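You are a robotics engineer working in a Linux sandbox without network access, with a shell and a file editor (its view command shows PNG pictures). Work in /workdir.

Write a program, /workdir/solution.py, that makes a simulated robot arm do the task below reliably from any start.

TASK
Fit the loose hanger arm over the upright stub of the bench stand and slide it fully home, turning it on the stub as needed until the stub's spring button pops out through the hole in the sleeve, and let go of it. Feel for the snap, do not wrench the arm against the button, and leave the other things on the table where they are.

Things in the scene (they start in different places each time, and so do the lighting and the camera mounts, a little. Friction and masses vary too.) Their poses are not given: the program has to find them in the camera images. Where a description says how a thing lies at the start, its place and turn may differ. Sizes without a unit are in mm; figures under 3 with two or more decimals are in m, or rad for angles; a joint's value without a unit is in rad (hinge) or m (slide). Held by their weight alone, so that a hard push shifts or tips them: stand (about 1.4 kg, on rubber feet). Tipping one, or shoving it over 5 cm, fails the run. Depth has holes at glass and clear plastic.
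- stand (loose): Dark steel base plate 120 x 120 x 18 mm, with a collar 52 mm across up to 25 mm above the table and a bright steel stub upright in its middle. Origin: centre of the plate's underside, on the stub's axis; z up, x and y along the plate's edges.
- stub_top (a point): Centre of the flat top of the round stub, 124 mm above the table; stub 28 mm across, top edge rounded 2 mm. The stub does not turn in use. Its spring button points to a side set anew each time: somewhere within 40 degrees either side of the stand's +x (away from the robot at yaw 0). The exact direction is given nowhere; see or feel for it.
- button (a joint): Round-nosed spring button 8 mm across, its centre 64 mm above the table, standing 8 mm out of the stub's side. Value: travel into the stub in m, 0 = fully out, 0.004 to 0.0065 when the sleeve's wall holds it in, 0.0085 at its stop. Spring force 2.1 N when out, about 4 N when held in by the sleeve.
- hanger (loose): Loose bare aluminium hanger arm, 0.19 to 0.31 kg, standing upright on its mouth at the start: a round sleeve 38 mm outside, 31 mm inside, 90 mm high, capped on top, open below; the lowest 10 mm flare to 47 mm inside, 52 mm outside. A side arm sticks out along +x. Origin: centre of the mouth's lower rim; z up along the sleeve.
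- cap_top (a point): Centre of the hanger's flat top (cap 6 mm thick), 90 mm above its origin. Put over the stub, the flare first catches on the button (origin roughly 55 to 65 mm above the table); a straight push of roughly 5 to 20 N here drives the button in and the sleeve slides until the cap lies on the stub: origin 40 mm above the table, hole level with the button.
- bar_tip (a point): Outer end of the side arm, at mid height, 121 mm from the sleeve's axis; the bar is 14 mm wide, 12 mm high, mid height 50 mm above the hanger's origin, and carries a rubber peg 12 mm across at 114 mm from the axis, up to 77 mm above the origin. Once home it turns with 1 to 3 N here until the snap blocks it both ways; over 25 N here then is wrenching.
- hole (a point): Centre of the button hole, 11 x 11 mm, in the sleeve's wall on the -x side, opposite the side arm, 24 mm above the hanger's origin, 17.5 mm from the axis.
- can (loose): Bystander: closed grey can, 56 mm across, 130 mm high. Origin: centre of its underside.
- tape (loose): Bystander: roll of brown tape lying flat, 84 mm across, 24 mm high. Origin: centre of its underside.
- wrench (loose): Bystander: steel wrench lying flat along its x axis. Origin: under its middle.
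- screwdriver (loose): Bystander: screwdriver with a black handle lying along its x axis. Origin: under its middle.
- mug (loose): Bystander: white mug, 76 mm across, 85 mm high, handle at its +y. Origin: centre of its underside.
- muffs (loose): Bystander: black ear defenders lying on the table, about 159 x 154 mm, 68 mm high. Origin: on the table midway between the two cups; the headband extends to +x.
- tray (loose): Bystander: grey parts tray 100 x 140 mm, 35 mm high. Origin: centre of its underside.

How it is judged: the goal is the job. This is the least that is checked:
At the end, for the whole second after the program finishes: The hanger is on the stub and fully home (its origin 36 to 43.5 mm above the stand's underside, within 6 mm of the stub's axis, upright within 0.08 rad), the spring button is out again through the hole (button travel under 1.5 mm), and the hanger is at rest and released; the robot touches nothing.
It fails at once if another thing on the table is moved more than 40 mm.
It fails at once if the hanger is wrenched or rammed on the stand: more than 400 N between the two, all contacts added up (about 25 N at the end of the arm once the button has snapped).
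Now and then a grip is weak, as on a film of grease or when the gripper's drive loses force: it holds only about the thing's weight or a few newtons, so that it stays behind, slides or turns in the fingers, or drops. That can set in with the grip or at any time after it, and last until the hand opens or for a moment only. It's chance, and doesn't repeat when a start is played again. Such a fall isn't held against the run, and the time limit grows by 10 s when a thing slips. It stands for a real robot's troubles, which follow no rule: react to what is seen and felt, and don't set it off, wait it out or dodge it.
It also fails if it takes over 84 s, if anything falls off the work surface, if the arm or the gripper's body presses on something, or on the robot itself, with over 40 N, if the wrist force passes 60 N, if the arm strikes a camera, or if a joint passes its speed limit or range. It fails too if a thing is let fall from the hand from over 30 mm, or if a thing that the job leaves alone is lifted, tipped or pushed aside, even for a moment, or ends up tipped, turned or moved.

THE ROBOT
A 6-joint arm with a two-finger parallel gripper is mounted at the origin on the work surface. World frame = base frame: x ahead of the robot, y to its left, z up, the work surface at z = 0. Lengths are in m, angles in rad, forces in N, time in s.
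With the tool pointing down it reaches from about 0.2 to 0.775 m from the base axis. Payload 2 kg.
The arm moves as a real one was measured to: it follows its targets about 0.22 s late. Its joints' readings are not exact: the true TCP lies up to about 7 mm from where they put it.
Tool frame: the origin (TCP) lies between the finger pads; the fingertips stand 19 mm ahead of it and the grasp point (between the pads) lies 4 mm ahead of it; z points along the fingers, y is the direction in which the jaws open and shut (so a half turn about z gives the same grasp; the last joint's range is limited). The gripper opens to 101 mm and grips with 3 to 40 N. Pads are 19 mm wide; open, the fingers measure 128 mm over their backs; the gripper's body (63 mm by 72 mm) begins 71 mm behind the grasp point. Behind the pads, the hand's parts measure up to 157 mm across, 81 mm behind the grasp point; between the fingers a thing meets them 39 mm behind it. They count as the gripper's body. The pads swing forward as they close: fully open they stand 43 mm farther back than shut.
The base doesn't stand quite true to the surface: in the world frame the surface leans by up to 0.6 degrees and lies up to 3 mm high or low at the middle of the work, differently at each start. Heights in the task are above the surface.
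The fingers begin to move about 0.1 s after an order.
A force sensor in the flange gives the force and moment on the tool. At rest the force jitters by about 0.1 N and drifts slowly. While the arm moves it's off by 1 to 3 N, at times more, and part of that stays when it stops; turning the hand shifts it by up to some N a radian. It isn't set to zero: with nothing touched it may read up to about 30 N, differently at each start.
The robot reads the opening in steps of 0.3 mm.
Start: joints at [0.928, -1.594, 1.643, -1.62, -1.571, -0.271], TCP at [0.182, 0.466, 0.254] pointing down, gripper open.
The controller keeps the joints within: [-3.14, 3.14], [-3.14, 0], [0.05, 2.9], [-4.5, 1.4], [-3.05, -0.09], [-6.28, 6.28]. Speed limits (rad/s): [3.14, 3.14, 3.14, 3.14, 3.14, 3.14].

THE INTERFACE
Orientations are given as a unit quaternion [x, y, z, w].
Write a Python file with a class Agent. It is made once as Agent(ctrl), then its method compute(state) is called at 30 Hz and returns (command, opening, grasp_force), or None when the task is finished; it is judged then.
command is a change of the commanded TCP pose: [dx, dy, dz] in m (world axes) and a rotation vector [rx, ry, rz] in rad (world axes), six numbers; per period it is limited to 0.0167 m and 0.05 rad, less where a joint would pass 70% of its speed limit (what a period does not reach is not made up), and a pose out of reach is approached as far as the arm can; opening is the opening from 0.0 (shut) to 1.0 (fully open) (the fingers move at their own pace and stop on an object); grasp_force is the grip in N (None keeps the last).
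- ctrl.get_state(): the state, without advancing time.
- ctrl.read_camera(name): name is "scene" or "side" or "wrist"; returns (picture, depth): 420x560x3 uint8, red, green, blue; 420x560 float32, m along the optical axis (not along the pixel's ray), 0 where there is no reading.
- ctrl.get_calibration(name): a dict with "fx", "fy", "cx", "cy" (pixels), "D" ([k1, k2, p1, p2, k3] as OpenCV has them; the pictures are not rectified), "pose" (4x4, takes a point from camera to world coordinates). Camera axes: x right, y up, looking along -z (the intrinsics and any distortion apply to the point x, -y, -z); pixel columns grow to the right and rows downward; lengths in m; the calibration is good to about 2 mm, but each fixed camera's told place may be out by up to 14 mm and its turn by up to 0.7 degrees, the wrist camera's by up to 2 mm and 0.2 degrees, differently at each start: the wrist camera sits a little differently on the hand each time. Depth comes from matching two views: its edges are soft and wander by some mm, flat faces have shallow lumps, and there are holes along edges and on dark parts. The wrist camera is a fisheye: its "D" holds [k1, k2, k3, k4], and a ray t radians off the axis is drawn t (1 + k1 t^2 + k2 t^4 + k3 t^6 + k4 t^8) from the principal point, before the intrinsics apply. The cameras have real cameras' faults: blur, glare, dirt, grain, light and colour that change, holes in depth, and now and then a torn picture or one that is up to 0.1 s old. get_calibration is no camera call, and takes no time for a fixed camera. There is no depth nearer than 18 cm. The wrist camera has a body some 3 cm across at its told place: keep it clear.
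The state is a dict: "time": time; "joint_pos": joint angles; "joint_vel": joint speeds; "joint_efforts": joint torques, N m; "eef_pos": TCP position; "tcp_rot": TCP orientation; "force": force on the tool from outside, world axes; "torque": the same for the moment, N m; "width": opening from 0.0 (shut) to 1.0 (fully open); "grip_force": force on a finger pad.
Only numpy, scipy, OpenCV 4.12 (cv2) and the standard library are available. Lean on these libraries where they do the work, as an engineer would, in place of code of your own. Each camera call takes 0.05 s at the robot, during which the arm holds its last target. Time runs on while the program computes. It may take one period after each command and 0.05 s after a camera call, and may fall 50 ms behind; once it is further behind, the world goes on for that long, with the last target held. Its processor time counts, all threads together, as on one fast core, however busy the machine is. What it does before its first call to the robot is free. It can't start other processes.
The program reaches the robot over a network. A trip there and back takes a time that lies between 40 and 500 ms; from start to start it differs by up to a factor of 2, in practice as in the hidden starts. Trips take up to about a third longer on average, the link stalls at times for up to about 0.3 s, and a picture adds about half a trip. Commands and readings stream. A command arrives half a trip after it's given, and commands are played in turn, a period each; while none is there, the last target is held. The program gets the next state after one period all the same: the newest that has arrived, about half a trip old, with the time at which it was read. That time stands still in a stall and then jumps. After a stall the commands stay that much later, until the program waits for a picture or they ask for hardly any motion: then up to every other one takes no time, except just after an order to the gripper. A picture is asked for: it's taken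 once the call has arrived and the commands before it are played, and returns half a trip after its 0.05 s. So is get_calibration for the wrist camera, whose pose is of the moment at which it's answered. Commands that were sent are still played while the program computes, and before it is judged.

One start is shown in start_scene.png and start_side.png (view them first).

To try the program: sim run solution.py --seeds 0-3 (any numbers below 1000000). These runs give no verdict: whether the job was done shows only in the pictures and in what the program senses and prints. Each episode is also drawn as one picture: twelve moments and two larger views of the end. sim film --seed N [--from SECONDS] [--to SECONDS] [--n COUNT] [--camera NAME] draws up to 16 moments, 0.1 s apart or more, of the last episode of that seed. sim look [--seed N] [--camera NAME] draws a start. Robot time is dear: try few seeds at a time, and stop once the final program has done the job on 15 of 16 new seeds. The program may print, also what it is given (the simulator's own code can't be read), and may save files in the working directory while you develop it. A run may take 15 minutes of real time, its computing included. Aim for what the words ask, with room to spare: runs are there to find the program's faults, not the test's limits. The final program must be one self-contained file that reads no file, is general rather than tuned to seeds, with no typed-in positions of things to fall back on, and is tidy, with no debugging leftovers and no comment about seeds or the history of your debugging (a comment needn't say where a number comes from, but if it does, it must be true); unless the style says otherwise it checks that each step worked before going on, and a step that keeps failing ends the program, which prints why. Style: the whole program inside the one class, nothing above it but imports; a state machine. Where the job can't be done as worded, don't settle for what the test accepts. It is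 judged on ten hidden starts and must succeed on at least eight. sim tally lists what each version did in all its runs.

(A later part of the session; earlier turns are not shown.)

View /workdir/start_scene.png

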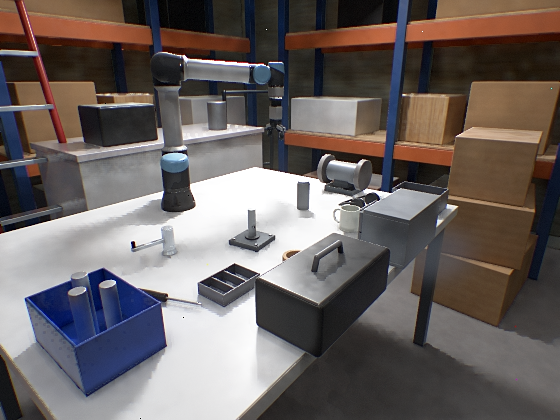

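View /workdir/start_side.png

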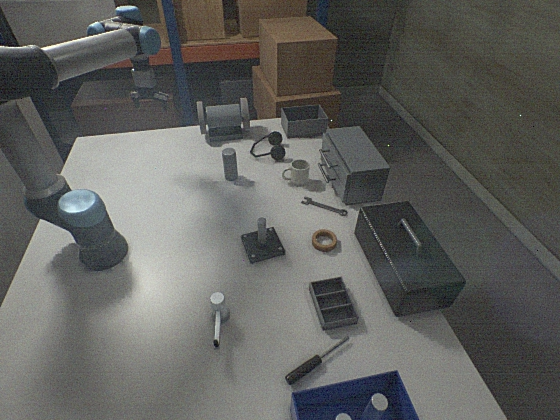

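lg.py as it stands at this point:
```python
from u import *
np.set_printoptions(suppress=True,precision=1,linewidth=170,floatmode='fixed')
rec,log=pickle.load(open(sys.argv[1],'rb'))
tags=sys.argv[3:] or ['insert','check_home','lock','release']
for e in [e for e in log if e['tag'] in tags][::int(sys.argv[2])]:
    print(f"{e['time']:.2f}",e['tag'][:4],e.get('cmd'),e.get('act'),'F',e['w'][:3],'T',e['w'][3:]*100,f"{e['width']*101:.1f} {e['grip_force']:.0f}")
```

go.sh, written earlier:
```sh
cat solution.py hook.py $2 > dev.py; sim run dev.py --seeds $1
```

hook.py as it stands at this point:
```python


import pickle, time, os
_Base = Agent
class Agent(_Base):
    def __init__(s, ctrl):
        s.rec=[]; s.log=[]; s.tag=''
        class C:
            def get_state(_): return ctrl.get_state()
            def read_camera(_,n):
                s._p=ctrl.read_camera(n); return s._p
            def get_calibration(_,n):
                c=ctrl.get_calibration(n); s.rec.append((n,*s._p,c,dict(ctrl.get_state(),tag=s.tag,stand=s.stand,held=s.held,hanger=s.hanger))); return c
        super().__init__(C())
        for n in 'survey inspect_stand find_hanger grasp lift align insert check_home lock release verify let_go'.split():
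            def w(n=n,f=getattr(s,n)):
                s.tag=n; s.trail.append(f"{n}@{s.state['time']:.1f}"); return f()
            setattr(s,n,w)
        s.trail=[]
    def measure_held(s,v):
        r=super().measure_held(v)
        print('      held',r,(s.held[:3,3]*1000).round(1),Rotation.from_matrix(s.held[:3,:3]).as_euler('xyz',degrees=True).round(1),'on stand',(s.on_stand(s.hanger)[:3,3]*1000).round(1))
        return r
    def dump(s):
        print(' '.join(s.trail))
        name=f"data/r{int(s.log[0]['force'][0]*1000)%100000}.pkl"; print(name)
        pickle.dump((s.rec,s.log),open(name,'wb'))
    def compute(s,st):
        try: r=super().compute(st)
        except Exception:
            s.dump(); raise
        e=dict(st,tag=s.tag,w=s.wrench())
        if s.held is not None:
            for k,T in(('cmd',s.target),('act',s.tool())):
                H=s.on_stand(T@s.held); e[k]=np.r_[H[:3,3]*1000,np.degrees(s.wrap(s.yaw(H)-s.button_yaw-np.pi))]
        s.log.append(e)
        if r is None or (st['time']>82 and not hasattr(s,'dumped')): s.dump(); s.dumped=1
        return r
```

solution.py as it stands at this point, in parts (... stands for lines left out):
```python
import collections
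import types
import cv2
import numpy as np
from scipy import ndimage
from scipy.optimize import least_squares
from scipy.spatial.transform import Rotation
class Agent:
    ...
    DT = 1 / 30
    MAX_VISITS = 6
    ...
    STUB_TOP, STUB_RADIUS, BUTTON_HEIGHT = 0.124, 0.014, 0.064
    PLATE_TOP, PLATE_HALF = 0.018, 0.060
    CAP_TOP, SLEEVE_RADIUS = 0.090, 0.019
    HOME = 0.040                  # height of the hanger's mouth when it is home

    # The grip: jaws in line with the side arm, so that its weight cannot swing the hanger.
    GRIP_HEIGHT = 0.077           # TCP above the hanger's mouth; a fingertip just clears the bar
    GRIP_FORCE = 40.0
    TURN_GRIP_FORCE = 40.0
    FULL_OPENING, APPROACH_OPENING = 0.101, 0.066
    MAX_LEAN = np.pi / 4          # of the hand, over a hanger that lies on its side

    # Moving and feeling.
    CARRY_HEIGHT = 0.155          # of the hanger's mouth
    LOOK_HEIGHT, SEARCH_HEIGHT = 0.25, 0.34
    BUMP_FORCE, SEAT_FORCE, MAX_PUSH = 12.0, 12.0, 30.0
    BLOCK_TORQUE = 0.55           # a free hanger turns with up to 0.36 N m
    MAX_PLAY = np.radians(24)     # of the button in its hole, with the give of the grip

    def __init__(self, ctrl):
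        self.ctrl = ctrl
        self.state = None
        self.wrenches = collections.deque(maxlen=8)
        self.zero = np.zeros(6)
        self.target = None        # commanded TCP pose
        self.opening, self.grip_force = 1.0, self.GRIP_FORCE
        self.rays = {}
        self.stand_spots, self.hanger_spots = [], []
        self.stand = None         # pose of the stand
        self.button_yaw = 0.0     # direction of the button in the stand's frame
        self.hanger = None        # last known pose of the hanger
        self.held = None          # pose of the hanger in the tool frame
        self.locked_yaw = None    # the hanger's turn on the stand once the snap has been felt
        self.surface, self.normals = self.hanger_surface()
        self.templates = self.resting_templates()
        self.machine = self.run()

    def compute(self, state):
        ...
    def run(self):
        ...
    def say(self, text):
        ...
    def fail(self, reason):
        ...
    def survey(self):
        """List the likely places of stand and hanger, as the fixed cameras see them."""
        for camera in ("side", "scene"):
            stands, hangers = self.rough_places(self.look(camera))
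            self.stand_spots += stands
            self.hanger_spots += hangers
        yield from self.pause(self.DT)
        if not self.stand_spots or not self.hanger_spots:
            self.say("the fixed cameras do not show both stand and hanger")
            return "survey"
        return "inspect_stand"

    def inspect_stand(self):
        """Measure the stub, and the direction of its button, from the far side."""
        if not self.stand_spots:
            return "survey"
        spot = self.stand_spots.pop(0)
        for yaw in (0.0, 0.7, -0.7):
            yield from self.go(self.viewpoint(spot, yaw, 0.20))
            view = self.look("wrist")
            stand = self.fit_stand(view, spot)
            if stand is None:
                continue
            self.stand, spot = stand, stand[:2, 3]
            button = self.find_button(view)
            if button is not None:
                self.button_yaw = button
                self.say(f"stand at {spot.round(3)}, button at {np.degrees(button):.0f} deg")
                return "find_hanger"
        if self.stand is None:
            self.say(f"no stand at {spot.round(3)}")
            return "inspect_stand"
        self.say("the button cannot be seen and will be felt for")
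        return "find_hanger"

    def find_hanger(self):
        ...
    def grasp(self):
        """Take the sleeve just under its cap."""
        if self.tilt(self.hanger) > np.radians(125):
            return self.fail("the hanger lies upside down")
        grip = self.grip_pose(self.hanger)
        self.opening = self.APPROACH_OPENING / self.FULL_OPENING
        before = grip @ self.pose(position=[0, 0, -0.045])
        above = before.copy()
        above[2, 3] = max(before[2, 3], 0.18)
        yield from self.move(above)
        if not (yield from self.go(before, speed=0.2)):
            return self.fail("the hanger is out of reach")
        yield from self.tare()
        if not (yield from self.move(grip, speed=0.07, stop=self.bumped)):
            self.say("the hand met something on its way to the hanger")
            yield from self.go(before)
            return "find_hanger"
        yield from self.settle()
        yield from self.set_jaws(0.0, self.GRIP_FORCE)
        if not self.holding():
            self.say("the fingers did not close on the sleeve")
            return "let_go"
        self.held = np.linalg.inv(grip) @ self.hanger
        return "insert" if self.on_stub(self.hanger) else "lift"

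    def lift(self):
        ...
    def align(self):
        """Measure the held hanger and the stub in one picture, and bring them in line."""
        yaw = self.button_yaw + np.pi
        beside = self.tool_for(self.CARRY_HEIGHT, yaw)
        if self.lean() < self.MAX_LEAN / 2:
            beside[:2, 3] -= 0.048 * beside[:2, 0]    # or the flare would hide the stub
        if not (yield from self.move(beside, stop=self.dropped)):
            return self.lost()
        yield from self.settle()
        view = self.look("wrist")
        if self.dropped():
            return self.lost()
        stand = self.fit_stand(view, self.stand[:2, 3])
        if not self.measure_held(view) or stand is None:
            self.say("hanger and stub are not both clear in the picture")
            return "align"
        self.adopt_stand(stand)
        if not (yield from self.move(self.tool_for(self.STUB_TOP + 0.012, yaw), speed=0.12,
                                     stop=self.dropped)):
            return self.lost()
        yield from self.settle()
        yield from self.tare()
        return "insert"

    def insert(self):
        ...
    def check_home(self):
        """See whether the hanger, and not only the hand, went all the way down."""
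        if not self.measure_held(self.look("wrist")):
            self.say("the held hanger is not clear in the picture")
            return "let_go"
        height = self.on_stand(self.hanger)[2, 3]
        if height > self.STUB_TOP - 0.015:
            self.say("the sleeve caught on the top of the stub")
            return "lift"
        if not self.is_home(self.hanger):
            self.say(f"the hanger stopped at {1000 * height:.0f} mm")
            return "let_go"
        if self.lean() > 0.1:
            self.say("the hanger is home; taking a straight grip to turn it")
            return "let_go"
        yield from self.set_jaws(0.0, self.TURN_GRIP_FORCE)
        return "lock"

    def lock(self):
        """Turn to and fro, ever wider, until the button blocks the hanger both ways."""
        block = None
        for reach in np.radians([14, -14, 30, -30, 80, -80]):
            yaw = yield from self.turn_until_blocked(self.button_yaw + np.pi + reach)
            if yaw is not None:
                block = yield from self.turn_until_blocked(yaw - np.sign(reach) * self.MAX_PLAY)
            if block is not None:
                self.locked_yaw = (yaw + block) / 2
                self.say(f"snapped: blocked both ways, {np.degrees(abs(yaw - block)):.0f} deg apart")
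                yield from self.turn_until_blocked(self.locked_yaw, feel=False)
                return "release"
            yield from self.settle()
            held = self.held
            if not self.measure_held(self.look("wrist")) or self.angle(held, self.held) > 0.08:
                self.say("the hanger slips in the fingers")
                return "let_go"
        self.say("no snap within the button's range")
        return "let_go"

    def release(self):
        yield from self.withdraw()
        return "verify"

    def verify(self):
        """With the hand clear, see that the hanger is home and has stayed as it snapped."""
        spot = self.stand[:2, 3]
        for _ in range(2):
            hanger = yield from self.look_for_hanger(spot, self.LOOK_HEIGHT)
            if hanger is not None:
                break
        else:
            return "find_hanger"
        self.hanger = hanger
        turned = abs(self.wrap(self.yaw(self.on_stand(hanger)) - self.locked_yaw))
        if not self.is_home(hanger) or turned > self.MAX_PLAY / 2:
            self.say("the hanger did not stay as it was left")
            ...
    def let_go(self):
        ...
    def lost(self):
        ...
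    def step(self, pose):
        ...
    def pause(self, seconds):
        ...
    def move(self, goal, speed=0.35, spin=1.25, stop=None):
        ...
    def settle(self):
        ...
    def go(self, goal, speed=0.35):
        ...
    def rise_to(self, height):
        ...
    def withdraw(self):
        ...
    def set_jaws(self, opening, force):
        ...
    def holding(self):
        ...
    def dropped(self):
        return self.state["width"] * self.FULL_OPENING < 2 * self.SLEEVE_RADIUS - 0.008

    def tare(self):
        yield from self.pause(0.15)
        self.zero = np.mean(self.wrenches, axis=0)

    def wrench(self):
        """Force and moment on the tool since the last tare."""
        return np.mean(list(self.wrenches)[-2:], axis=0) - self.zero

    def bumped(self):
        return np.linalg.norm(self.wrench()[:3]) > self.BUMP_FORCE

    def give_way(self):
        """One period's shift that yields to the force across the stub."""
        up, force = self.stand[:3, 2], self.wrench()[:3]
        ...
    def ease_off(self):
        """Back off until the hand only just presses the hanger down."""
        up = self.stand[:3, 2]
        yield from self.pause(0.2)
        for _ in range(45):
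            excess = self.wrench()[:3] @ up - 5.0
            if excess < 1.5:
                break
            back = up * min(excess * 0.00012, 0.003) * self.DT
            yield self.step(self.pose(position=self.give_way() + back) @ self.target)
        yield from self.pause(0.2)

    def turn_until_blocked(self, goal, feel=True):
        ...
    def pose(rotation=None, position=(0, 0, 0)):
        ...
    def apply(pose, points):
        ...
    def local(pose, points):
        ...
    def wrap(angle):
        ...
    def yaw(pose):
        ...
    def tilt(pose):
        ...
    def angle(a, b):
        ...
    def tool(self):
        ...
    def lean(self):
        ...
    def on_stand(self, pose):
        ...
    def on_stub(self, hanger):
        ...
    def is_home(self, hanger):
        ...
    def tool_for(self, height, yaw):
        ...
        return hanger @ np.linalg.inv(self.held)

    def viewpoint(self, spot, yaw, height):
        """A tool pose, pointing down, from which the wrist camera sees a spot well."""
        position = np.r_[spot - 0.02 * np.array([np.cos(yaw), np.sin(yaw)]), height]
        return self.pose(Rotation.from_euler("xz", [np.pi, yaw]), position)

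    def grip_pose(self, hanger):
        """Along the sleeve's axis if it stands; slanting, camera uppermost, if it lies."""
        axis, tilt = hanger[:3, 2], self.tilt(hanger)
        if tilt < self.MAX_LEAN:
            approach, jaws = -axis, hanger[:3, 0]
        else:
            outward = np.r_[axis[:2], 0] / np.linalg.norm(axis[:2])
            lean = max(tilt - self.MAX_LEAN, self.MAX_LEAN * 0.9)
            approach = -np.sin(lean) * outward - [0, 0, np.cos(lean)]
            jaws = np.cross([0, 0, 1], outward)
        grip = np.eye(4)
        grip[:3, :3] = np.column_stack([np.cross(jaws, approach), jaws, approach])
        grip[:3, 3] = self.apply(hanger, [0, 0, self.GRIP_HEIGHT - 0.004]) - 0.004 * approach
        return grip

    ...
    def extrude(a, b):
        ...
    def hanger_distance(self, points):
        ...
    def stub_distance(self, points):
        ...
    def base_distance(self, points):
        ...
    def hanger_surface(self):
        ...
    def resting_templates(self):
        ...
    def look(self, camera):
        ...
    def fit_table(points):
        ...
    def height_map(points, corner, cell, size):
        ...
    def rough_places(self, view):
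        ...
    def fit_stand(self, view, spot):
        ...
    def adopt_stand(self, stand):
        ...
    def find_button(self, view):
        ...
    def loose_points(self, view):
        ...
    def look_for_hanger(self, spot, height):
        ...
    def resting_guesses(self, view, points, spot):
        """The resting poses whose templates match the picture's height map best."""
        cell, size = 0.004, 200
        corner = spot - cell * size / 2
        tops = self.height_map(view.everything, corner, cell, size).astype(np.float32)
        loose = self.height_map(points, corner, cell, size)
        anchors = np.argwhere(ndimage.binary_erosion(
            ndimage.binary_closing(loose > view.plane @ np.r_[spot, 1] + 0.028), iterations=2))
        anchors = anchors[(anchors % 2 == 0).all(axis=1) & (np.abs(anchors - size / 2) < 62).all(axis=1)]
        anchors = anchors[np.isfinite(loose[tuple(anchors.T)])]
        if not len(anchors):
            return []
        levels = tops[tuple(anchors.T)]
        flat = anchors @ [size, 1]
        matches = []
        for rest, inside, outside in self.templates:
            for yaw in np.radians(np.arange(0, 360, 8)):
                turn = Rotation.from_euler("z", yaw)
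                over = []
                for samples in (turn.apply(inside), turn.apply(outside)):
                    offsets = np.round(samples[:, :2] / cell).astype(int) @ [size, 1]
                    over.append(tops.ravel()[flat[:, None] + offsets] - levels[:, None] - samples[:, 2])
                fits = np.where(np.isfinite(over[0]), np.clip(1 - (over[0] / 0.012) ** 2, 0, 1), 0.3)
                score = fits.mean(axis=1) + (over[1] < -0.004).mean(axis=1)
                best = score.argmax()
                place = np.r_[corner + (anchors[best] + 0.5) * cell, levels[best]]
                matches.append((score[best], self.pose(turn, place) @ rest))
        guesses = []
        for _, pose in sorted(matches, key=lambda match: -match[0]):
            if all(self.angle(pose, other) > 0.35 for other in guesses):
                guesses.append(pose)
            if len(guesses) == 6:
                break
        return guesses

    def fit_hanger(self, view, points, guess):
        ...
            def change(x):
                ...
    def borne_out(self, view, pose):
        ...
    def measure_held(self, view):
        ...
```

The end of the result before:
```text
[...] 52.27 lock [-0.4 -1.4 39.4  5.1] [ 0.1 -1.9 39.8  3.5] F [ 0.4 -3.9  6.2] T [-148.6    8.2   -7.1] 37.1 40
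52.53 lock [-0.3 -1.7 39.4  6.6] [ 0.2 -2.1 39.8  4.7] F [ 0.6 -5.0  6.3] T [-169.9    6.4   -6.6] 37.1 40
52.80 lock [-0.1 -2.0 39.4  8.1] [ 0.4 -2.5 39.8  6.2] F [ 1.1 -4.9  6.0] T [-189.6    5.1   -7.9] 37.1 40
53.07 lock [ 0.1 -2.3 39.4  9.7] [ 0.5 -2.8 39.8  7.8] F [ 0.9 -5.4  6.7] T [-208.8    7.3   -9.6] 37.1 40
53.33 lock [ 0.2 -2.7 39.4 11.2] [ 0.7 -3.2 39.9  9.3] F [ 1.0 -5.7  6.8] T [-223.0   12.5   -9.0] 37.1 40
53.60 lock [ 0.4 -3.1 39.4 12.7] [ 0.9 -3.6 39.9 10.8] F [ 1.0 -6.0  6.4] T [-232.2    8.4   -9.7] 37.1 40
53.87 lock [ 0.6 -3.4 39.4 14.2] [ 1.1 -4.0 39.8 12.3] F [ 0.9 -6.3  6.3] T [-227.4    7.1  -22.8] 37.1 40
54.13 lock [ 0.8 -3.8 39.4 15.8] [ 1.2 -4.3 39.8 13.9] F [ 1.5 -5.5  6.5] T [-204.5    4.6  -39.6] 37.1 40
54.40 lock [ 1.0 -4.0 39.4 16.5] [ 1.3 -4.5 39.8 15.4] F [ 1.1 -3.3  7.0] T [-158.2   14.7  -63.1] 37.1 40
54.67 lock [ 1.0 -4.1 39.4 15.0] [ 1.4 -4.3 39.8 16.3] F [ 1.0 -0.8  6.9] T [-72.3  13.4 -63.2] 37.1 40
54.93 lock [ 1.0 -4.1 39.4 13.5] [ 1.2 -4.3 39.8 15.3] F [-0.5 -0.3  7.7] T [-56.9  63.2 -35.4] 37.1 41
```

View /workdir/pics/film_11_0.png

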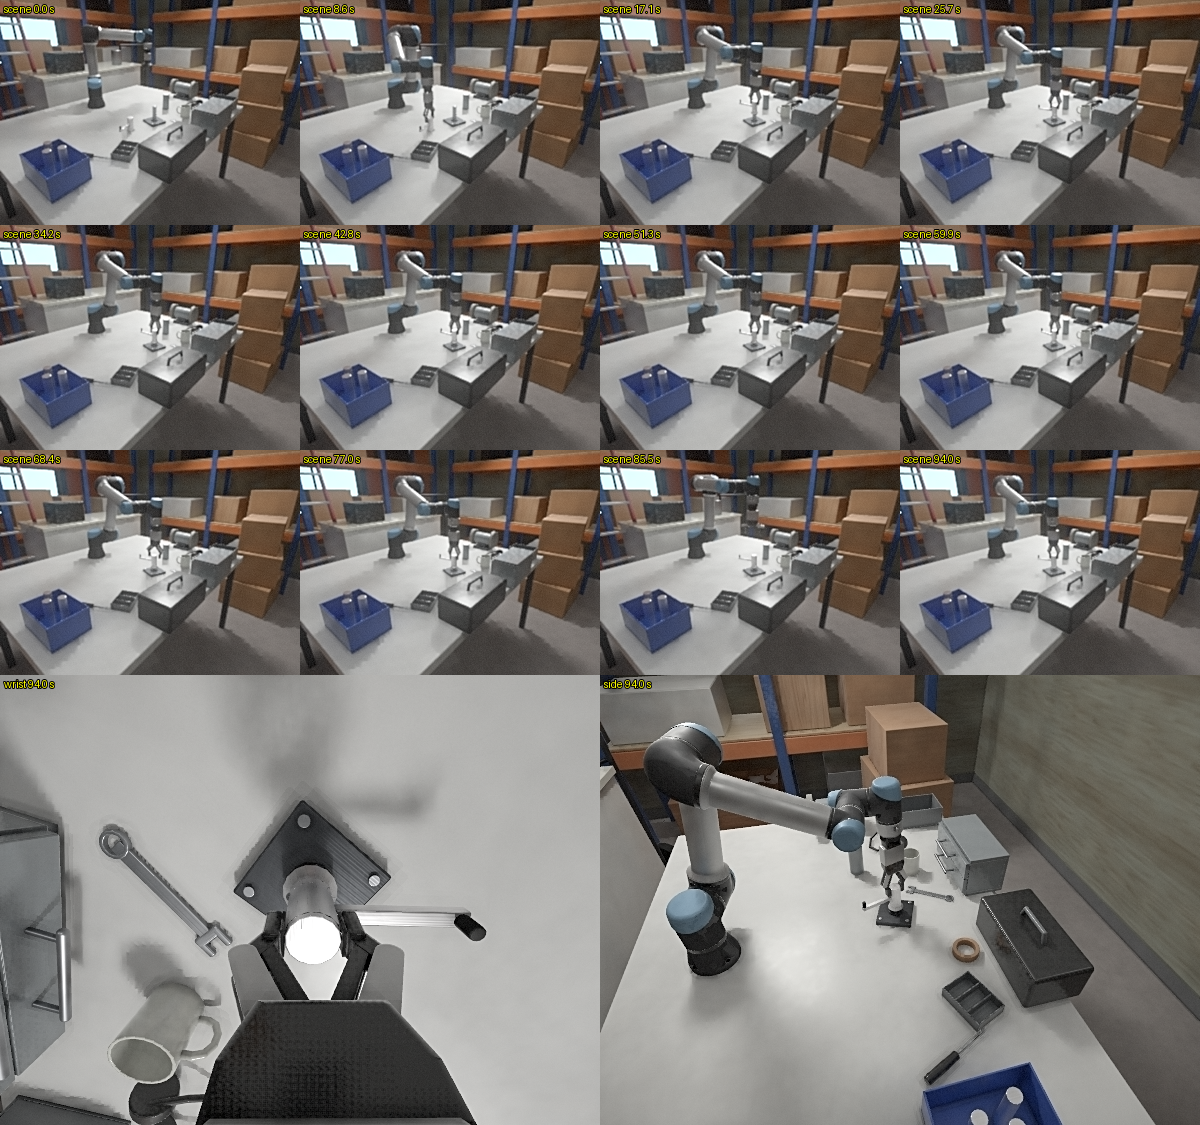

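```bash
cd /workdir; python3 - <<'E'
import re
s=open('solution.py').read()
def rep(a,b):
    global s
    assert s.count(a)==1,a
    s=s.replace(a,b)
def func(name,new):
    global s
    m=re.search(r"    def %s\(.*?(?=\n    (def |@static|# ---))"%name,s,re.S); s=s[:m.start()]+new+s[m.end():]
rep("    TURN_GRIP_FORCE = 40.0\n","")
rep("        yield from self.set_jaws(0.0, self.TURN_GRIP_FORCE)\n","")
rep("""    BLOCK_TORQUE = 0.55           # a free hanger turns with up to 0.36 N m
    MAX_PLAY = np.radians(24)     # of the button in its hole, with the give of the grip
""","""    TURN_PRESS = 9.0              # keeps the hanger seated, and the stand on its feet
    BLOCK_TORQUES = (0.26, 0.42)  # N m; the second is for a hanger that turns stiffly
    MIN_PLAY, MAX_PLAY = np.radians([10, 46])   # between the two stops of a snapped hanger
""")
rep("@ up - 5.0","@ up - self.TURN_PRESS")
func("lock",'''    def lock(self):
        """Turn to and fro, ever wider, until the button blocks the hanger both ways."""
        torques = list(self.BLOCK_TORQUES)
        reaches = list(np.radians([32, -32, 70, -70]))
        stop, sense = None, 1.0
        while reaches and torques:
            goal = (self.button_yaw + np.pi + reaches[0] if stop is None
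                    else stop - sense * self.MAX_PLAY)
            sense, blocked = yield from self.turn_to(goal, torques[0])
            held = self.held
            if not self.measure_held(self.look("wrist")) or self.angle(held, self.held) > 0.08:
                self.say("the hanger slips in the fingers")
                return "let_go"
            yaw = self.yaw(self.on_stand(self.hanger))
            if not blocked:
                reaches.pop(0)
                stop = None
            elif stop is None:
                stop = yaw
            elif abs(self.wrap(stop - yaw)) < self.MIN_PLAY:
                self.say("the hanger is stiff, not snapped")
                torques.pop(0)
                stop = None
            else:
                play = self.wrap(stop - yaw)
                self.say(f"snapped: blocked both ways, {np.degrees(abs(play)):.0f} deg apart")
                self.locked_yaw = yaw + play / 2
                yield from self.turn_to(self.locked_yaw)
                return "release"
        self.say("no snap was felt")
        return "let_go"
''')
func("turn_until_blocked",'''    def turn_to(self, goal, torque=np.inf):
        """Turn the hanger on the stub to a yaw, or until it resists with the given torque.

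        Returns the sense of the turn and whether it was blocked.
        """
        up = self.stand[:3, 2]
        remaining = self.wrap(goal - self.yaw(self.on_stand(self.target @ self.held)))
        sense, remaining = np.sign(remaining), abs(remaining)
        blocked, waited = False, 0.0
        while waited < 0.4 and not self.dropped():
            force, moment = np.split(self.wrench(), 2)
            resistance = -sense * (moment @ up)
            blocked = blocked or resistance > torque
            load = max(resistance / torque, np.linalg.norm(np.cross(force, up)) / 8.0)
            turn = 0.0 if blocked else min(remaining, np.interp(load, [0.3, 0.9], [0.18, 0.04]) * self.DT)
            remaining -= turn
            waited += self.DT if turn == 0 else 0
            pivot = (self.target @ self.held)[:3, 3]
            rotation = Rotation.from_rotvec(sense * turn * up)
            shift = pivot - rotation.apply(pivot) + self.give_way()
            yield self.step(self.pose(rotation, shift) @ self.target)
        yield from self.pause(0.2)
        return sense, blocked
''')
rep("""        grip = self.grip_pose(self.hanger)
""","""        if self.tilt(self.hanger) < 0.1:
            self.hanger = self.straightened(self.hanger)
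        grip = self.grip_pose(self.hanger)
""")
rep("""    def grip_pose(self""","""    def straightened(self, hanger):
        \"\"\"The hanger turned square to the table about its cap, the part best seen from above.\"\"\"
        turn = Rotation.align_vectors([self.stand[:3, 2]], [hanger[:3, 2]])[0]
        cap = self.apply(hanger, [0, 0, self.CAP_TOP])
        return self.pose(turn, cap - turn.apply(cap)) @ hanger

    def grip_pose(self""")
rep("""        stand = self.fit_stand(view, self.stand[:2, 3])
        if not self.measure""","""        held, stand = self.held, self.fit_stand(view, self.stand[:2, 3])
        if not self.measure""")
rep("""        self.adopt_stand(stand)
""","""        self.adopt_stand(stand)
        if self.angle(held, self.held) > 0.15:
            self.say("the hanger has turned in the fingers")
            return "align"
""")
rep("""                matches.append((score[best], self.pose(turn, place) @ rest))
        guesses = []
        for _, pose in sorted(matches, key=lambda match: -match[0]):
            if all(self.angle(pose, other) > 0.35 for other in guesses):
                guesses.append(pose)
            if len(guesses) == 6:
                break
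        return guesses
""","""                matches.append((score[best], self.pose(turn, place) @ rest))
            matches.sort(key=lambda match: -match[0])
            other = next(match for match in matches if self.angle(match[1], matches[0][1]) > 0.5)
            guesses += [matches[0], other]
        return [pose for _, pose in sorted(guesses, key=lambda match: -match[0])]
""")
rep("""        matches = []
        for rest, inside, outside in self.templates:
""","""        guesses = []
        for rest, inside, outside in self.templates:
            matches = []
""")
open('solution.py','w').write(s)
E
cat > t_off.py <<'E'
_B2=Agent
class Agent(_B2):
    def find_button(s,v):
        b=super().find_button(v); return b and b-np.radians(45)
E
sh go.sh 1 t_off.py
```

```text
seed 1: stopped at 24.77 s: the program stopped with an error, or used up its computing time (24.77 s, 0.15 s of it while the program computed)
  peaks (forces smoothed over 0.04 s; joint_speed as a share of its limit): {'wrist_N': 15.87, 'joint_speed': 0.4}
  printed:
    Traceback (most recent call last):
    ValueError: could not convert string to float: 'l'
      3.3 s  stand at [ 0.577 -0.002], button at -20 deg
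      5.6 s  hanger at [0.427 0.328 0.005], tilted 0 deg
          held True [-1.8  0.5 77.2] [-1.795e+02 -1.000e-01  9.040e+01] on stand [ 16.7  46.9 154.8]
          held True [-1.6  0.5 77.1] [-179.6   -0.2   90.5] on stand [ 1.3 -0.1 40.1]
seed 1 drawn, picture: /workdir/pics/film_12_1.png
1 run
```

```bash
cd /workdir; python3 - <<'E'
s=open('solution.py').read()
s=s.replace('''went all the way down."""
''','''went all the way down."""
        yield from self.settle()
''')
open('solution.py','w').write(s)
E
sed -i "s/^import pickle, time, os/import pickle, time, os\nnp.set_printoptions(suppress=True)/" hook.py
sh go.sh 1 t_off.py | tee out.txt; python3 lg.py $(grep -o 'data/r.*pkl' out.txt|head -1) 12 | tail -n +10 | head -120
```

```text
seed 1: ran (59.15 s, 0.26 s of it while the program computed)
  peaks (forces smoothed over 0.04 s; joint_speed as a share of its limit): {'wrist_N': 15.69, 'joint_speed': 0.4}
  printed:
      3.3 s  stand at [ 0.577 -0.002], button at -20 deg
      5.6 s  hanger at [0.427 0.328 0.005], tilted 1 deg
          held True [-1.9  0.6 77.3] [-179.8   -0.2   90.5] on stand [ 16.7  47.  154.6]
          held True [-1.7  0.3 77.2] [-179.6   -0.2   90.5] on stand [ 1.5 -0.1 40.1]
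          held True [-1.8  0.6 77.2] [-179.8   -0.2   90.5] on stand [ 0.8 -0.  40.1]
          held True [-1.4  0.4 77. ] [-179.5   -0.3   90.4] on stand [ 2.  -0.5 40.2]
          held True [-1.1  0.5 77.2] [-179.2   -0.2   90.7] on stand [ 0.5 -3.2 40. ]
          held True [-2.4  0.5 77. ] [179.9  -0.3  90.3] on stand [-1.2  0.3 40.3]
     52.2 s  snapped: blocked both ways, 33 deg apart
     57.7 s  done: the hanger is locked, at 40.5 mm
    survey@0.0 inspect_stand@0.4 find_hanger@3.3 grasp@5.6 lift@11.4 align@12.4 insert@16.1 check_home@24.4 lock@24.7 release@54.6 verify@56.3
    data/r625.pkl
seed 1 drawn, picture: /workdir/pics/film_13_1.png
1 run
19.67 inse [-0.0 -0.0 60.2  0.0] [-0.2  0.0 63.2  0.0] F [ 0.1 -0.4  0.4] T [ 0.8 -4.4  0.4] 37.1 38
20.07 inse [ 0.0  0.0 56.5  0.0] [ 0.4  0.1 59.7  0.0] F [2.2 0.1 3.5] T [ 28.2 -92.8  -0.2] 37.1 38
20.47 inse [ 0.2  0.0 53.0  0.0] [ 0.6  0.1 56.2  0.0] F [3.1 0.1 4.2] T [  16.3 -106.9   -0.4] 37.1 38
20.87 inse [ 0.4  0.1 49.4  0.0] [ 0.6  0.2 52.4  0.0] F [ 3.4 -0.3  1.4] T [  20.8 -121.9   -0.7] 37.1 38
21.27 inse [ 0.6  0.1 45.5  0.0] [ 0.7  0.2 48.7  0.0] F [3.4 0.2 1.1] T [  19.8 -109.1    0.5] 37.1 38
21.67 inse [ 0.8  0.1 42.7  0.0] [ 0.9  0.2 45.0  0.0] F [ 3.1 -0.1  1.5] T [   8.2 -100.7   -1.0] 37.1 38
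22.06 inse [ 0.9  0.1 41.1  0.0] [ 1.1  0.2 42.5  0.0] F [ 2.7 -0.2  1.2] T [  0.4 -88.9  -0.5] 37.1 38
22.47 inse [ 1.0  0.1 40.0  0.0] [ 1.1  0.2 40.9  0.0] F [ 2.4 -0.4  1.7] T [ -2.0 -76.0  -0.5] 37.1 38
22.87 inse [ 1.0  0.1 38.9  0.0] [ 1.3  0.2 40.0  0.0] F [0.3 0.3 7.5] T [14.2  2.2 -0.6] 37.1 38
23.27 inse [ 1.0  0.2 38.7  0.0] [ 1.6  0.2 39.8  0.0] F [-3.4  1.2 17.8] T [ 34.7 134.0  -0.8] 37.1 39
23.67 inse [ 0.7  0.2 39.1  0.0] [ 1.6  0.2 39.9  0.0] F [-2.4  0.8 16.1] T [26.8 94.7  0.2] 37.1 39
24.07 inse [ 0.7  0.2 39.3  0.0] [ 1.4  0.2 39.9  0.0] F [ 1.1  0.4 11.0] T [  4.6 -12.5   0.3] 37.1 39
24.47 lock [ 0.9 -0.1 39.4  0.3] [ 1.5 -0.1 40.1 -0.0] F [1.6 0.3 9.3] T [  1.7 -37.4   0.0] 37.1 39
25.11 lock [ 0.9 -0.1 39.4  4.5] [ 1.5 -0.1 40.1  1.3] F [1.3 0.2 9.7] T [  6.2 -22.2  -3.2] 37.1 39
25.51 lock [ 0.9 -0.1 39.4  8.6] [ 1.5 -0.2 40.1  5.2] F [ 0.8 -0.0  9.1] T [ -3.6 -18.9  -5.4] 37.1 38
25.91 lock [ 0.9 -0.1 39.4 12.7] [ 1.4 -0.2 40.1  9.3] F [ 0.3 -0.0  9.4] T [-2.8 -7.2 -4.3] 37.1 38
26.31 lock [ 0.9 -0.1 39.4 16.8] [ 1.4 -0.2 40.1 13.5] F [-0.1 -0.8  9.6] T [ 0.3  6.9 -3.4] 37.1 39
26.71 lock [ 0.9 -0.1 39.4 21.0] [ 1.4 -0.2 40.1 17.6] F [-1.5 -0.9 10.3] T [ 4.1 22.5 -5.7] 37.1 39
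27.11 lock [ 0.9 -0.1 39.4 25.1] [ 1.3 -0.2 40.0 21.7] F [-1.8 -1.0 10.4] T [ 5.8 36.3 -5.2] 37.1 39
27.51 lock [ 0.8 -0.1 39.4 29.2] [ 1.3 -0.1 40.0 25.9] F [-2.5 -1.1 10.7] T [11.6 53.3 -4.5] 37.1 39
27.91 lock [ 0.7 -0.2 39.4 32.0] [ 1.2 -0.1 40.1 29.9] F [-3.1 -0.7 10.8] T [26.2 66.9 -3.2] 37.1 39
28.31 lock [ 0.6 -0.2 39.4 32.0] [ 1.1 -0.1 40.1 31.9] F [-2.3 -0.9 10.8] T [35.5 52.5 -1.5] 37.1 39
28.95 lock [ 0.3 -0.1 39.4 29.3] [ 0.8 -0.0 40.1 31.8] F [-1.6 -1.0 10.3] T [31.6 33.8  4.6] 37.1 39
29.35 lock [ 0.3 -0.1 39.4 25.4] [ 0.9 -0.0 40.1 28.6] F [-1.0 -0.7  9.8] T [33.3  1.0  6.1] 37.1 39
29.75 lock [ 0.3 -0.1 39.4 21.3] [ 1.0 -0.1 40.1 24.6] F [ 0.5 -0.9  9.3] T [ 17.2 -32.1   4.0] 37.1 38
30.14 lock [ 0.3 -0.1 39.4 17.2] [ 1.1 -0.1 40.1 20.6] F [ 0.7 -0.7  8.8] T [  9.1 -50.7   1.7] 37.1 38
30.55 lock [ 0.4 -0.1 39.4 13.0] [ 1.1 -0.1 40.1 16.4] F [ 1.8 -0.5  8.3] T [  5.5 -66.3   3.4] 37.1 38
30.95 lock [ 0.4 -0.1 39.4  8.9] [ 1.1 -0.1 40.1 12.3] F [ 2.6 -0.9  7.9] T [  3.0 -80.5   3.2] 37.1 38
31.35 lock [ 0.5 -0.1 39.4  4.9] [ 1.2 -0.2 40.1  8.2] F [ 2.5 -0.6  8.2] T [ -2.5 -85.9   2.7] 37.1 38
31.74 lock [ 0.6 -0.2 39.4  1.0] [ 1.3 -0.2 40.1  4.3] F [ 2.3 -0.7  8.3] T [ -5.6 -82.9   2.8] 37.1 38
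32.15 lock [ 0.7 -0.2 39.4 -3.0] [ 1.4 -0.2 40.1  0.2] F [ 2.6 -0.3  8.1] T [  0.2 -72.1   4.0] 37.1 38
32.54 lock [ 0.7 -0.1 39.4 -7.1] [ 1.4 -0.1 40.1 -3.7] F [2.6 0.2 8.8] T [  7.3 -61.8   4.1] 37.1 38
32.95 lock [  0.8  -0.1  39.4 -11.0] [ 1.5 -0.1 40.1 -7.8] F [3.0 0.2 9.2] T [  2.9 -62.7   4.3] 37.1 38
33.35 lock [  1.0  -0.1  39.4 -14.9] [  1.6  -0.2  40.1 -11.7] F [ 3.0 -0.1  8.8] T [ -4.9 -58.7   4.3] 37.1 38
33.75 lock [  1.1  -0.1  39.4 -18.6] [  1.7  -0.2  40.1 -15.6] F [3.2 0.3 8.6] T [-11.2 -49.8   4.3] 37.1 38
34.15 lock [  1.3  -0.1  39.4 -22.3] [  1.8  -0.2  40.1 -19.3] F [ 2.8 -0.1  8.9] T [-12.3 -32.6   5.3] 37.1 38
34.55 lock [  1.4  -0.1  39.4 -26.2] [  1.9  -0.1  40.1 -23.0] F [2.9 0.2 9.8] T [ -2.5 -16.8   6.0] 37.1 39
34.95 lock [  1.5  -0.0  39.4 -30.1] [  2.0  -0.1  40.1 -26.9] F [ 3.0 -0.1  9.7] T [-2.7 -9.7  7.2] 37.1 39
35.35 lock [  1.7  -0.0  39.4 -32.0] [  2.1  -0.1  40.1 -30.8] F [ 3.1 -0.2  9.5] T [-11.3  -1.0   7.3] 37.1 39
35.75 lock [  1.7  -0.0  39.4 -32.0] [  2.2  -0.2  40.1 -32.0] F [ 2.0 -0.1 10.3] T [-14.6  20.4   5.3] 37.1 39
36.39 lock [  1.5  -0.4  39.6 -28.5] [  2.0  -0.5  40.2 -31.4] F [ 1.6  0.0 10.8] T [ 2.4 40.2 -1.1] 37.1 39
36.79 lock [  1.5  -0.4  39.6 -24.4] [  1.9  -0.3  40.2 -27.7] F [ 0.7  1.1 10.7] T [28.7 56.3 -1.5] 37.1 39
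37.19 lock [  1.5  -0.4  39.6 -20.2] [  1.9  -0.3  40.2 -23.6] F [ 0.2  1.6 11.0] T [29.7 64.0 -3.8] 37.1 39
37.59 lock [  1.5  -0.4  39.6 -16.1] [  1.9  -0.4  40.2 -19.5] F [-0.1  1.6 11.2] T [18.8 66.7 -3.3] 37.1 39
37.99 lock [  1.5  -0.4  39.6 -12.0] [  1.9  -0.4  40.2 -15.3] F [-0.7  1.1 11.1] T [12.8 75.8 -4.3] 37.1 39
38.39 lock [ 1.5 -0.4 39.6 -7.9] [  1.8  -0.4  40.2 -11.2] F [-0.9  0.3 11.7] T [16.6 89.8 -3.8] 37.1 39
38.79 lock [ 1.5 -0.4 39.6 -3.7] [ 1.8 -0.4 40.2 -7.1] F [-1.9  0.7 12.4] T [ 18.9 104.9  -3.8] 37.1 39
39.19 lock [ 1.4 -0.4 39.6  0.2] [ 1.7 -0.4 40.2 -3.0] F [-2.7  1.2 12.2] T [ 24.3 117.9  -4.8] 37.1 39
39.59 lock [ 1.3 -0.3 39.6  4.0] [ 1.7 -0.4 40.2  0.9] F [-2.4  0.5 11.8] T [ 16.9 102.2  -4.3] 37.1 39
39.99 lock [ 1.2 -0.3 39.6  8.1] [ 1.6 -0.4 40.2  4.7] F [-2.3 -0.4 11.1] T [ 4.3 84.0 -5.3] 37.1 39
40.38 lock [ 1.2 -0.3 39.6 12.1] [ 1.6 -0.4 40.2  8.7] F [-2.7 -0.3 11.4] T [ 1.9 83.3 -5.1] 37.1 39
40.79 lock [ 1.1 -0.4 39.6 16.2] [ 1.5 -0.4 40.2 12.9] F [-2.4 -0.1 11.0] T [ 4.5 80.3 -4.8] 37.1 39
41.19 lock [ 1.0 -0.4 39.6 20.3] [ 1.4 -0.4 40.2 16.9] F [-2.4 -0.5 11.1] T [ 5.8 76.7 -4.6] 37.1 39
41.59 lock [ 0.9 -0.4 39.6 24.1] [ 1.4 -0.4 40.2 21.0] F [-2.9 -0.8 11.4] T [ 9.2 74.2 -4.5] 37.1 39
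41.99 lock [ 0.8 -0.5 39.6 27.9] [ 1.3 -0.5 40.2 24.8] F [-2.5 -0.5 10.8] T [15.4 53.3 -4.0] 37.1 39
42.39 lock [ 0.7 -0.5 39.6 31.9] [ 1.2 -0.5 40.2 28.6] F [-2.2 -0.7 10.8] T [26.9 45.7 -3.5] 37.1 39
42.79 lock [ 0.6 -0.6 39.6 35.8] [ 1.0 -0.4 40.2 32.7] F [-3.4 -0.6 11.2] T [54.7 73.0 -1.4] 37.1 39
43.19 lock [ 0.3 -0.6 39.6 38.8] [ 0.9 -0.4 40.2 36.3] F [-3.0 -0.2 10.9] T [54.9 49.1 -2.7] 37.1 39
43.59 lock [ 0.2 -0.7 39.6 42.7] [ 0.7 -0.7 40.2 39.6] F [-2.4 -1.9 10.0] T [ 7.1 26.0 -3.9] 37.1 39
43.99 lock [ 0.1 -0.9 39.6 46.2] [ 0.6 -0.8 40.2 43.4] F [-2.5 -2.5 10.5] T [-3.4 30.1 -3.9] 37.1 39
44.39 lock [-0.1 -1.1 39.6 49.5] [ 0.5 -1.0 40.2 46.8] F [-2.4 -2.8  9.9] T [-1.4 24.8 -5.1] 37.1 39
44.79 lock [-0.2 -1.4 39.6 52.7] [ 0.4 -1.2 40.2 50.1] F [-2.2 -3.1  9.4] T [-1.4 21.5 -4.3] 37.1 39
45.19 lock [-0.3 -1.6 39.6 55.8] [ 0.3 -1.5 40.2 53.3] F [-2.1 -3.3  9.9] T [-9.2 13.1 -4.8] 37.1 39
45.59 lock [-0.4 -2.0 39.6 58.7] [ 0.3 -2.0 40.2 56.4] F [-0.9 -5.0  8.7] T [-53.1 -15.8  -6.7] 37.1 38
45.99 lock [-0.4 -2.6 39.6 60.5] [ 0.3 -2.6 40.2 58.9] F [-0.3 -6.0  7.9] T [-85.9 -51.0  -8.1] 37.1 38
46.39 lock [-0.4 -3.1 39.6 62.5] [ 0.3 -2.8 40.2 60.9] F [-0.3 -3.4  7.9] T [ -8.4 -55.6 -22.4] 37.1 38
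46.79 lock [-0.3 -3.1 39.6 62.6] [ 0.3 -2.9 40.2 62.4] F [ 0.2 -2.0  7.9] T [ 42.6 -61.9 -42.5] 37.1 38
47.42 lock [-0.2 -3.4 39.4 60.9] [ 0.5 -3.2 40.0 62.3] F [ 0.3 -1.7  8.1] T [ 53.7 -64.2 -44.9] 37.1 38
47.83 lock [-0.2 -3.5 39.4 56.8] [ 0.3 -3.3 40.0 60.1] F [-2.0 -1.4 10.0] T [ 46.7  17.2 -12.0] 37.1 39
48.23 lock [-0.3 -3.5 39.4 52.8] [ 0.2 -3.2 40.0 56.1] F [-1.0 -0.9  9.4] T [73.6  1.8 -0.8] 37.1 39
48.62 lock [-0.3 -3.5 39.4 48.6] [ 0.2 -3.1 40.0 52.0] F [-1.7 -0.4  9.8] T [84.9  1.0 -0.3] 37.1 39
49.02 lock [-0.3 -3.5 39.4 44.5] [ 0.2 -3.1 40.0 47.9] F [-1.4 -0.0 10.2] T [92.8  5.7 -1.0] 37.1 39
49.42 lock [-0.3 -3.5 39.4 40.4] [ 0.2 -3.0 40.0 43.8] F [-1.5  0.4  9.9] T [101.6  10.0  -0.0] 37.1 39
49.83 lock [-0.3 -3.5 39.4 36.3] [ 0.2 -2.9 40.1 39.6] F [-1.8  1.3 11.2] T [131.1  29.7   3.5] 37.1 39
50.23 lock [-0.5 -3.4 39.4 32.8] [ 0.0 -2.6 40.1 35.6] F [-2.9  3.3 13.0] T [203.1  75.6  11.7] 37.1 39
50.62 lock [-0.8 -3.0 39.4 30.8] [-0.3 -2.1 40.1 32.5] F [-3.2  5.0 14.7] T [268.2 104.7  18.7] 37.1 39
51.02 lock [-1.3 -2.4 39.4 29.3] [-0.7 -1.7 40.1 30.6] F [-3.1  5.7 14.4] T [272.5  92.2  19.7] 37.1 39
51.42 lock [-1.6 -1.9 39.4 28.6] [-0.9 -1.3 40.1 29.1] F [-1.6  4.7 12.4] T [231.1  28.1  28.8] 37.1 39
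51.83 lock [-1.7 -1.7 39.4 28.6] [-1.0 -1.0 40.1 28.7] F [-0.6  3.2 11.0] T [175.0 -17.8  33.1] 37.1 39
52.47 lock [-1.8 -0.4 39.6 32.2] [-1.3  0.3 40.3 29.6] F [-1.3  3.0 10.8] T [159.9  -6.3  21.0] 37.1 39
52.87 lock [-1.9 -0.3 39.6 36.0] [-1.4  0.1 40.3 33.0] F [-2.4  1.5 11.4] T [109.5  42.4   1.2] 37.1 39
53.27 lock [-2.0 -0.3 39.6 40.0] [-1.5 -0.2 40.2 36.8] F [-2.3 -1.4 10.3] T [19.0 38.6 -1.9] 37.1 39
53.67 lock [-2.2 -0.5 39.6 43.4] [-1.6 -0.5 40.2 40.6] F [-2.5 -2.5 10.0] T [-9.5 31.4 -4.3] 37.1 39
54.07 lock [-2.3 -0.7 39.6 45.7] [-1.7 -0.6 40.2 44.0] F [-2.4 -3.0 10.0] T [-10.3  26.8  -3.0] 37.1 39
54.47 lock [-2.4 -0.9 39.6 45.7] [-1.8 -0.8 40.2 45.6] F [-1.7 -2.7  9.6] T [ 1.7  6.8 -4.0] 37.1 39
54.87 rele [-2.4 -0.9 39.6 45.7] [-2.3 -0.9 39.8 45.7] F [-1.5 -3.1  3.0] T [ 2.2  6.3 -2.7] 43.1 0
55.27 rele [-2.4 -0.9 39.9 45.7] [-2.4 -0.9 39.6 45.7] F [-1.5 -2.5  3.2] T [ 3.7  6.2 -2.5] 66.0 0
55.67 rele [-2.3 -1.0 85.1 45.7] [-2.6 -0.9 46.3 45.7] F [-1.8 -2.4  2.4] T [ 4.3  5.7 -2.3] 66.0 0
56.07 rele [ -2.2  -1.0 103.8  45.7] [-2.0 -1.0 85.1 45.7] F [-1.7 -2.6  3.5] T [ 3.5  5.3 -2.0] 66.0 0
```

```bash
cd /workdir; cat > ed.py <<'E'
import re
s=open('solution.py').read()
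def rep(a,b):
    global s
    assert s.count(a)==1,a
    s=s.replace(a,b)
def func(name,new):
    global s
    m=re.search(r"    def %s\(.*?(?=\n    (def |@static|# ---))"%name,s,re.S); s=s[:m.start()]+new+s[m.end():]
def save(): open('solution.py','w').write(s)
E
python3 - <<'E'
from ed import *
rep("""        self.zero = np.zeros(6)
""","""        self.zero, self.zero_heading = np.zeros(6), 1.0
        self.idle_readings = []   # (heading, level force) of the free hand, as complex numbers
        self.turning_offset = 0.0 # the part of the sensor's offset that turns with the hand
""")
func("tare",'''    def heading(self):
        return np.exp(1j * self.yaw(self.tool()))

    def tare(self):
        """Zero the force sensor with the hand free, and learn how its offset turns with the hand."""
        yield from self.pause(0.15)
        self.zero, self.zero_heading = np.mean(self.wrenches, axis=0), self.heading()
        if self.tilt(self.tool()) > np.pi - 0.1:
            self.idle_readings.append((self.zero_heading, complex(*self.zero[:2])))
            headings, forces = (self.idle_readings - np.mean(self.idle_readings, axis=0)).T
            self.turning_offset = np.vdot(headings, forces) / (np.vdot(headings, headings) + 0.05)
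''')
func("wrench",'''    def wrench(self):
        """Force and moment on the tool since the last tare."""
        drift = self.turning_offset * (self.heading() - self.zero_heading)
        return np.mean(list(self.wrenches)[-2:], axis=0) - self.zero - [drift.real, drift.imag, 0, 0, 0, 0]
''')
rep("""        for camera in ("side", "scene"):
""","""        yield from self.tare()
        for camera in ("side", "scene"):
""")
rep("""        yield from self.pause(self.DT)
        if not self.stand_spots""","""        if not self.stand_spots""")
rep("""            view = self.look("wrist")
            stand = self.fit_stand(view, spot)
""","""            yield from self.tare()
            view = self.look("wrist")
            stand = self.fit_stand(view, spot)
""")
rep("blocked, waited = False, 0.0","blocked, waited, load = False, 0.0, 0.0")
rep("load = max(resistance / torque,","load = max(0.99 * load, resistance / torque,")
rep("(0.26, 0.42)","(0.24, 0.42)")
save()
E
sh go.sh 2-5
```

```text
seed 2: ran (61.7 s, 0.33 s of it while the program computed)
  peaks (forces smoothed over 0.04 s; joint_speed as a share of its limit): {'wrist_N': 23.27, 'joint_speed': 0.44}
  printed:
      3.5 s  stand at [ 0.515 -0.016], button at 14 deg
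      5.3 s  hanger at [0.475 0.168 0.004], tilted 2 deg
          held True [-1.1  2.3 77. ] [-179.4   -0.2   90.4] on stand [-14.   47.2 155. ]
          held True [-0.9  1.9 71.4] [-179.    -0.5   90.1] on stand [ 1.3 -0.4 40.2]
          held True [ 1.   2.1 71.2] [-178.9   -0.7  104.5] on stand [ 0.9 -3.3 40.4]
     33.5 s  the hanger slips in the fingers
     41.5 s  hanger at [ 0.516 -0.016  0.043], tilted 2 deg
          held True [-2.5  2.4 78. ] [-179.7   -0.2   93. ] on stand [-1.9 -1.9 40.2]
          held True [-2.   2.3 78.2] [-179.3   -0.2   93.2] on stand [-0.5 -3.3 40.1]
          held True [-3.3  2.2 78. ] [179.7  -0.2  92.8] on stand [-0.8  1.5 40.3]
     54.8 s  snapped: blocked both ways, 32 deg apart
     60.2 s  done: the hanger is locked, at 40.2 mm
    survey@0.0 inspect_stand@0.5 find_hanger@3.5 grasp@5.3 lift@11.1 align@12.1 insert@16.8 check_home@27.4 lock@27.8 let_go@33.5 find_hanger@40.0 grasp@41.5 insert@45.5 check_home@47.1 lock@47.5 release@57.1 verify@58.9
    data/r99805.pkl
seed 3: ran (38.96 s, 0.28 s of it while the program computed)
  peaks (forces smoothed over 0.04 s; joint_speed as a share of its limit): {'wrist_N': 14.32, 'joint_speed': 0.4}
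  printed:
      4.0 s  stand at [ 0.66  -0.129], button at -28 deg
      5.7 s  hanger at [ 0.622 -0.27   0.003], tilted 1 deg
          held True [-1.7  1.3 77.4] [-179.6   -0.5   89.8] on stand [ 22.3  44.4 154. ]
          held True [-1.5  1.3 77.2] [-179.4   -0.6   89.7] on stand [ 1.6 -1.1 40.1]
          held True [-1.   1.5 77.5] [-179.2   -0.4   90. ] on stand [-0.2 -3.4 39.8]
          held True [-1.8  1.4 77.4] [-179.6   -0.5   89.6] on stand [ 1.6  0.3 39.9]
     31.9 s  snapped: blocked both ways, 32 deg apart
     37.5 s  done: the hanger is locked, at 40.2 mm
    survey@0.0 inspect_stand@0.5 find_hanger@4.0 grasp@5.7 lift@10.9 align@11.9 insert@15.2 check_home@23.8 lock@24.1 release@34.4 verify@36.1
    data/r2272.pkl
seed 4: ran (38.39 s, 0.22 s of it while the program computed)
  peaks (forces smoothed over 0.04 s; joint_speed as a share of its limit): {'wrist_N': 17.97, 'joint_speed': 0.5}
  printed:
      3.7 s  stand at [ 0.576 -0.031], button at 8 deg
      5.7 s  hanger at [ 0.578 -0.2    0.007], tilted 1 deg
          held True [ 0.9  1.5 79.7] [-179.6   -0.4   90. ] on stand [ -7.9  46.5 152.4]
          held True [ 1.2  1.5 79.7] [-179.1   -0.4   89.9] on stand [ 0.6 -0.5 40. ]
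          held True [ 1.6  1.6 79.8] [-178.9   -0.3   90.2] on stand [ 0.6 -3.1 39.9]
          held True [ 0.9  1.8 79.8] [-179.4   -0.1   89.9] on stand [-0.3  0.9 39.9]
     31.4 s  snapped: blocked both ways, 32 deg apart
     36.9 s  done: the hanger is locked, at 40.2 mm
    survey@0.0 inspect_stand@0.5 find_hanger@3.7 grasp@5.7 lift@9.9 align@10.9 insert@14.8 check_home@22.9 lock@23.3 release@33.8 verify@35.5
    data/r94197.pkl
seed 5: ran (41.7 s, 0.29 s of it while the program computed)
  peaks (forces smoothed over 0.04 s; joint_speed as a share of its limit): {'wrist_N': 16.61, 'joint_speed': 0.51}
  printed:
      3.9 s  stand at [ 0.572 -0.088], button at 23 deg
      6.5 s  hanger at [0.513 0.355 0.006], tilted 1 deg
          held True [ 0.2  2.7 77.7] [-179.9    0.1   90.3] on stand [-21.7  42.8 154.1]
          held True [ 0.2  2.7 77.5] [-179.8   -0.    90.2] on stand [ 1.5  0.1 39.9]
          held True [ 0.8  2.8 77.6] [-179.4    0.    90.4] on stand [ 2.3 -2.7 39.8]
          held True [-0.1  2.9 77.6] [179.9   0.1  90.1] on stand [ 0.1  1.2 39.8]
     34.5 s  snapped: blocked both ways, 33 deg apart
     40.3 s  done: the hanger is locked, at 40.3 mm
    survey@0.0 inspect_stand@0.5 find_hanger@3.9 grasp@6.5 lift@12.4 align@13.4 insert@17.3 check_home@25.6 lock@26.0 release@37.1 verify@38.9
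    data/r962.pkl
seed 2 drawn, picture: /workdir/pics/film_17_2.png
seed 3 drawn, picture: /workdir/pics/film_17_3.png
seed 4 drawn, picture: /workdir/pics/film_17_4.png
seed 5 drawn, picture: /workdir/pics/film_17_5.png
4 run
```

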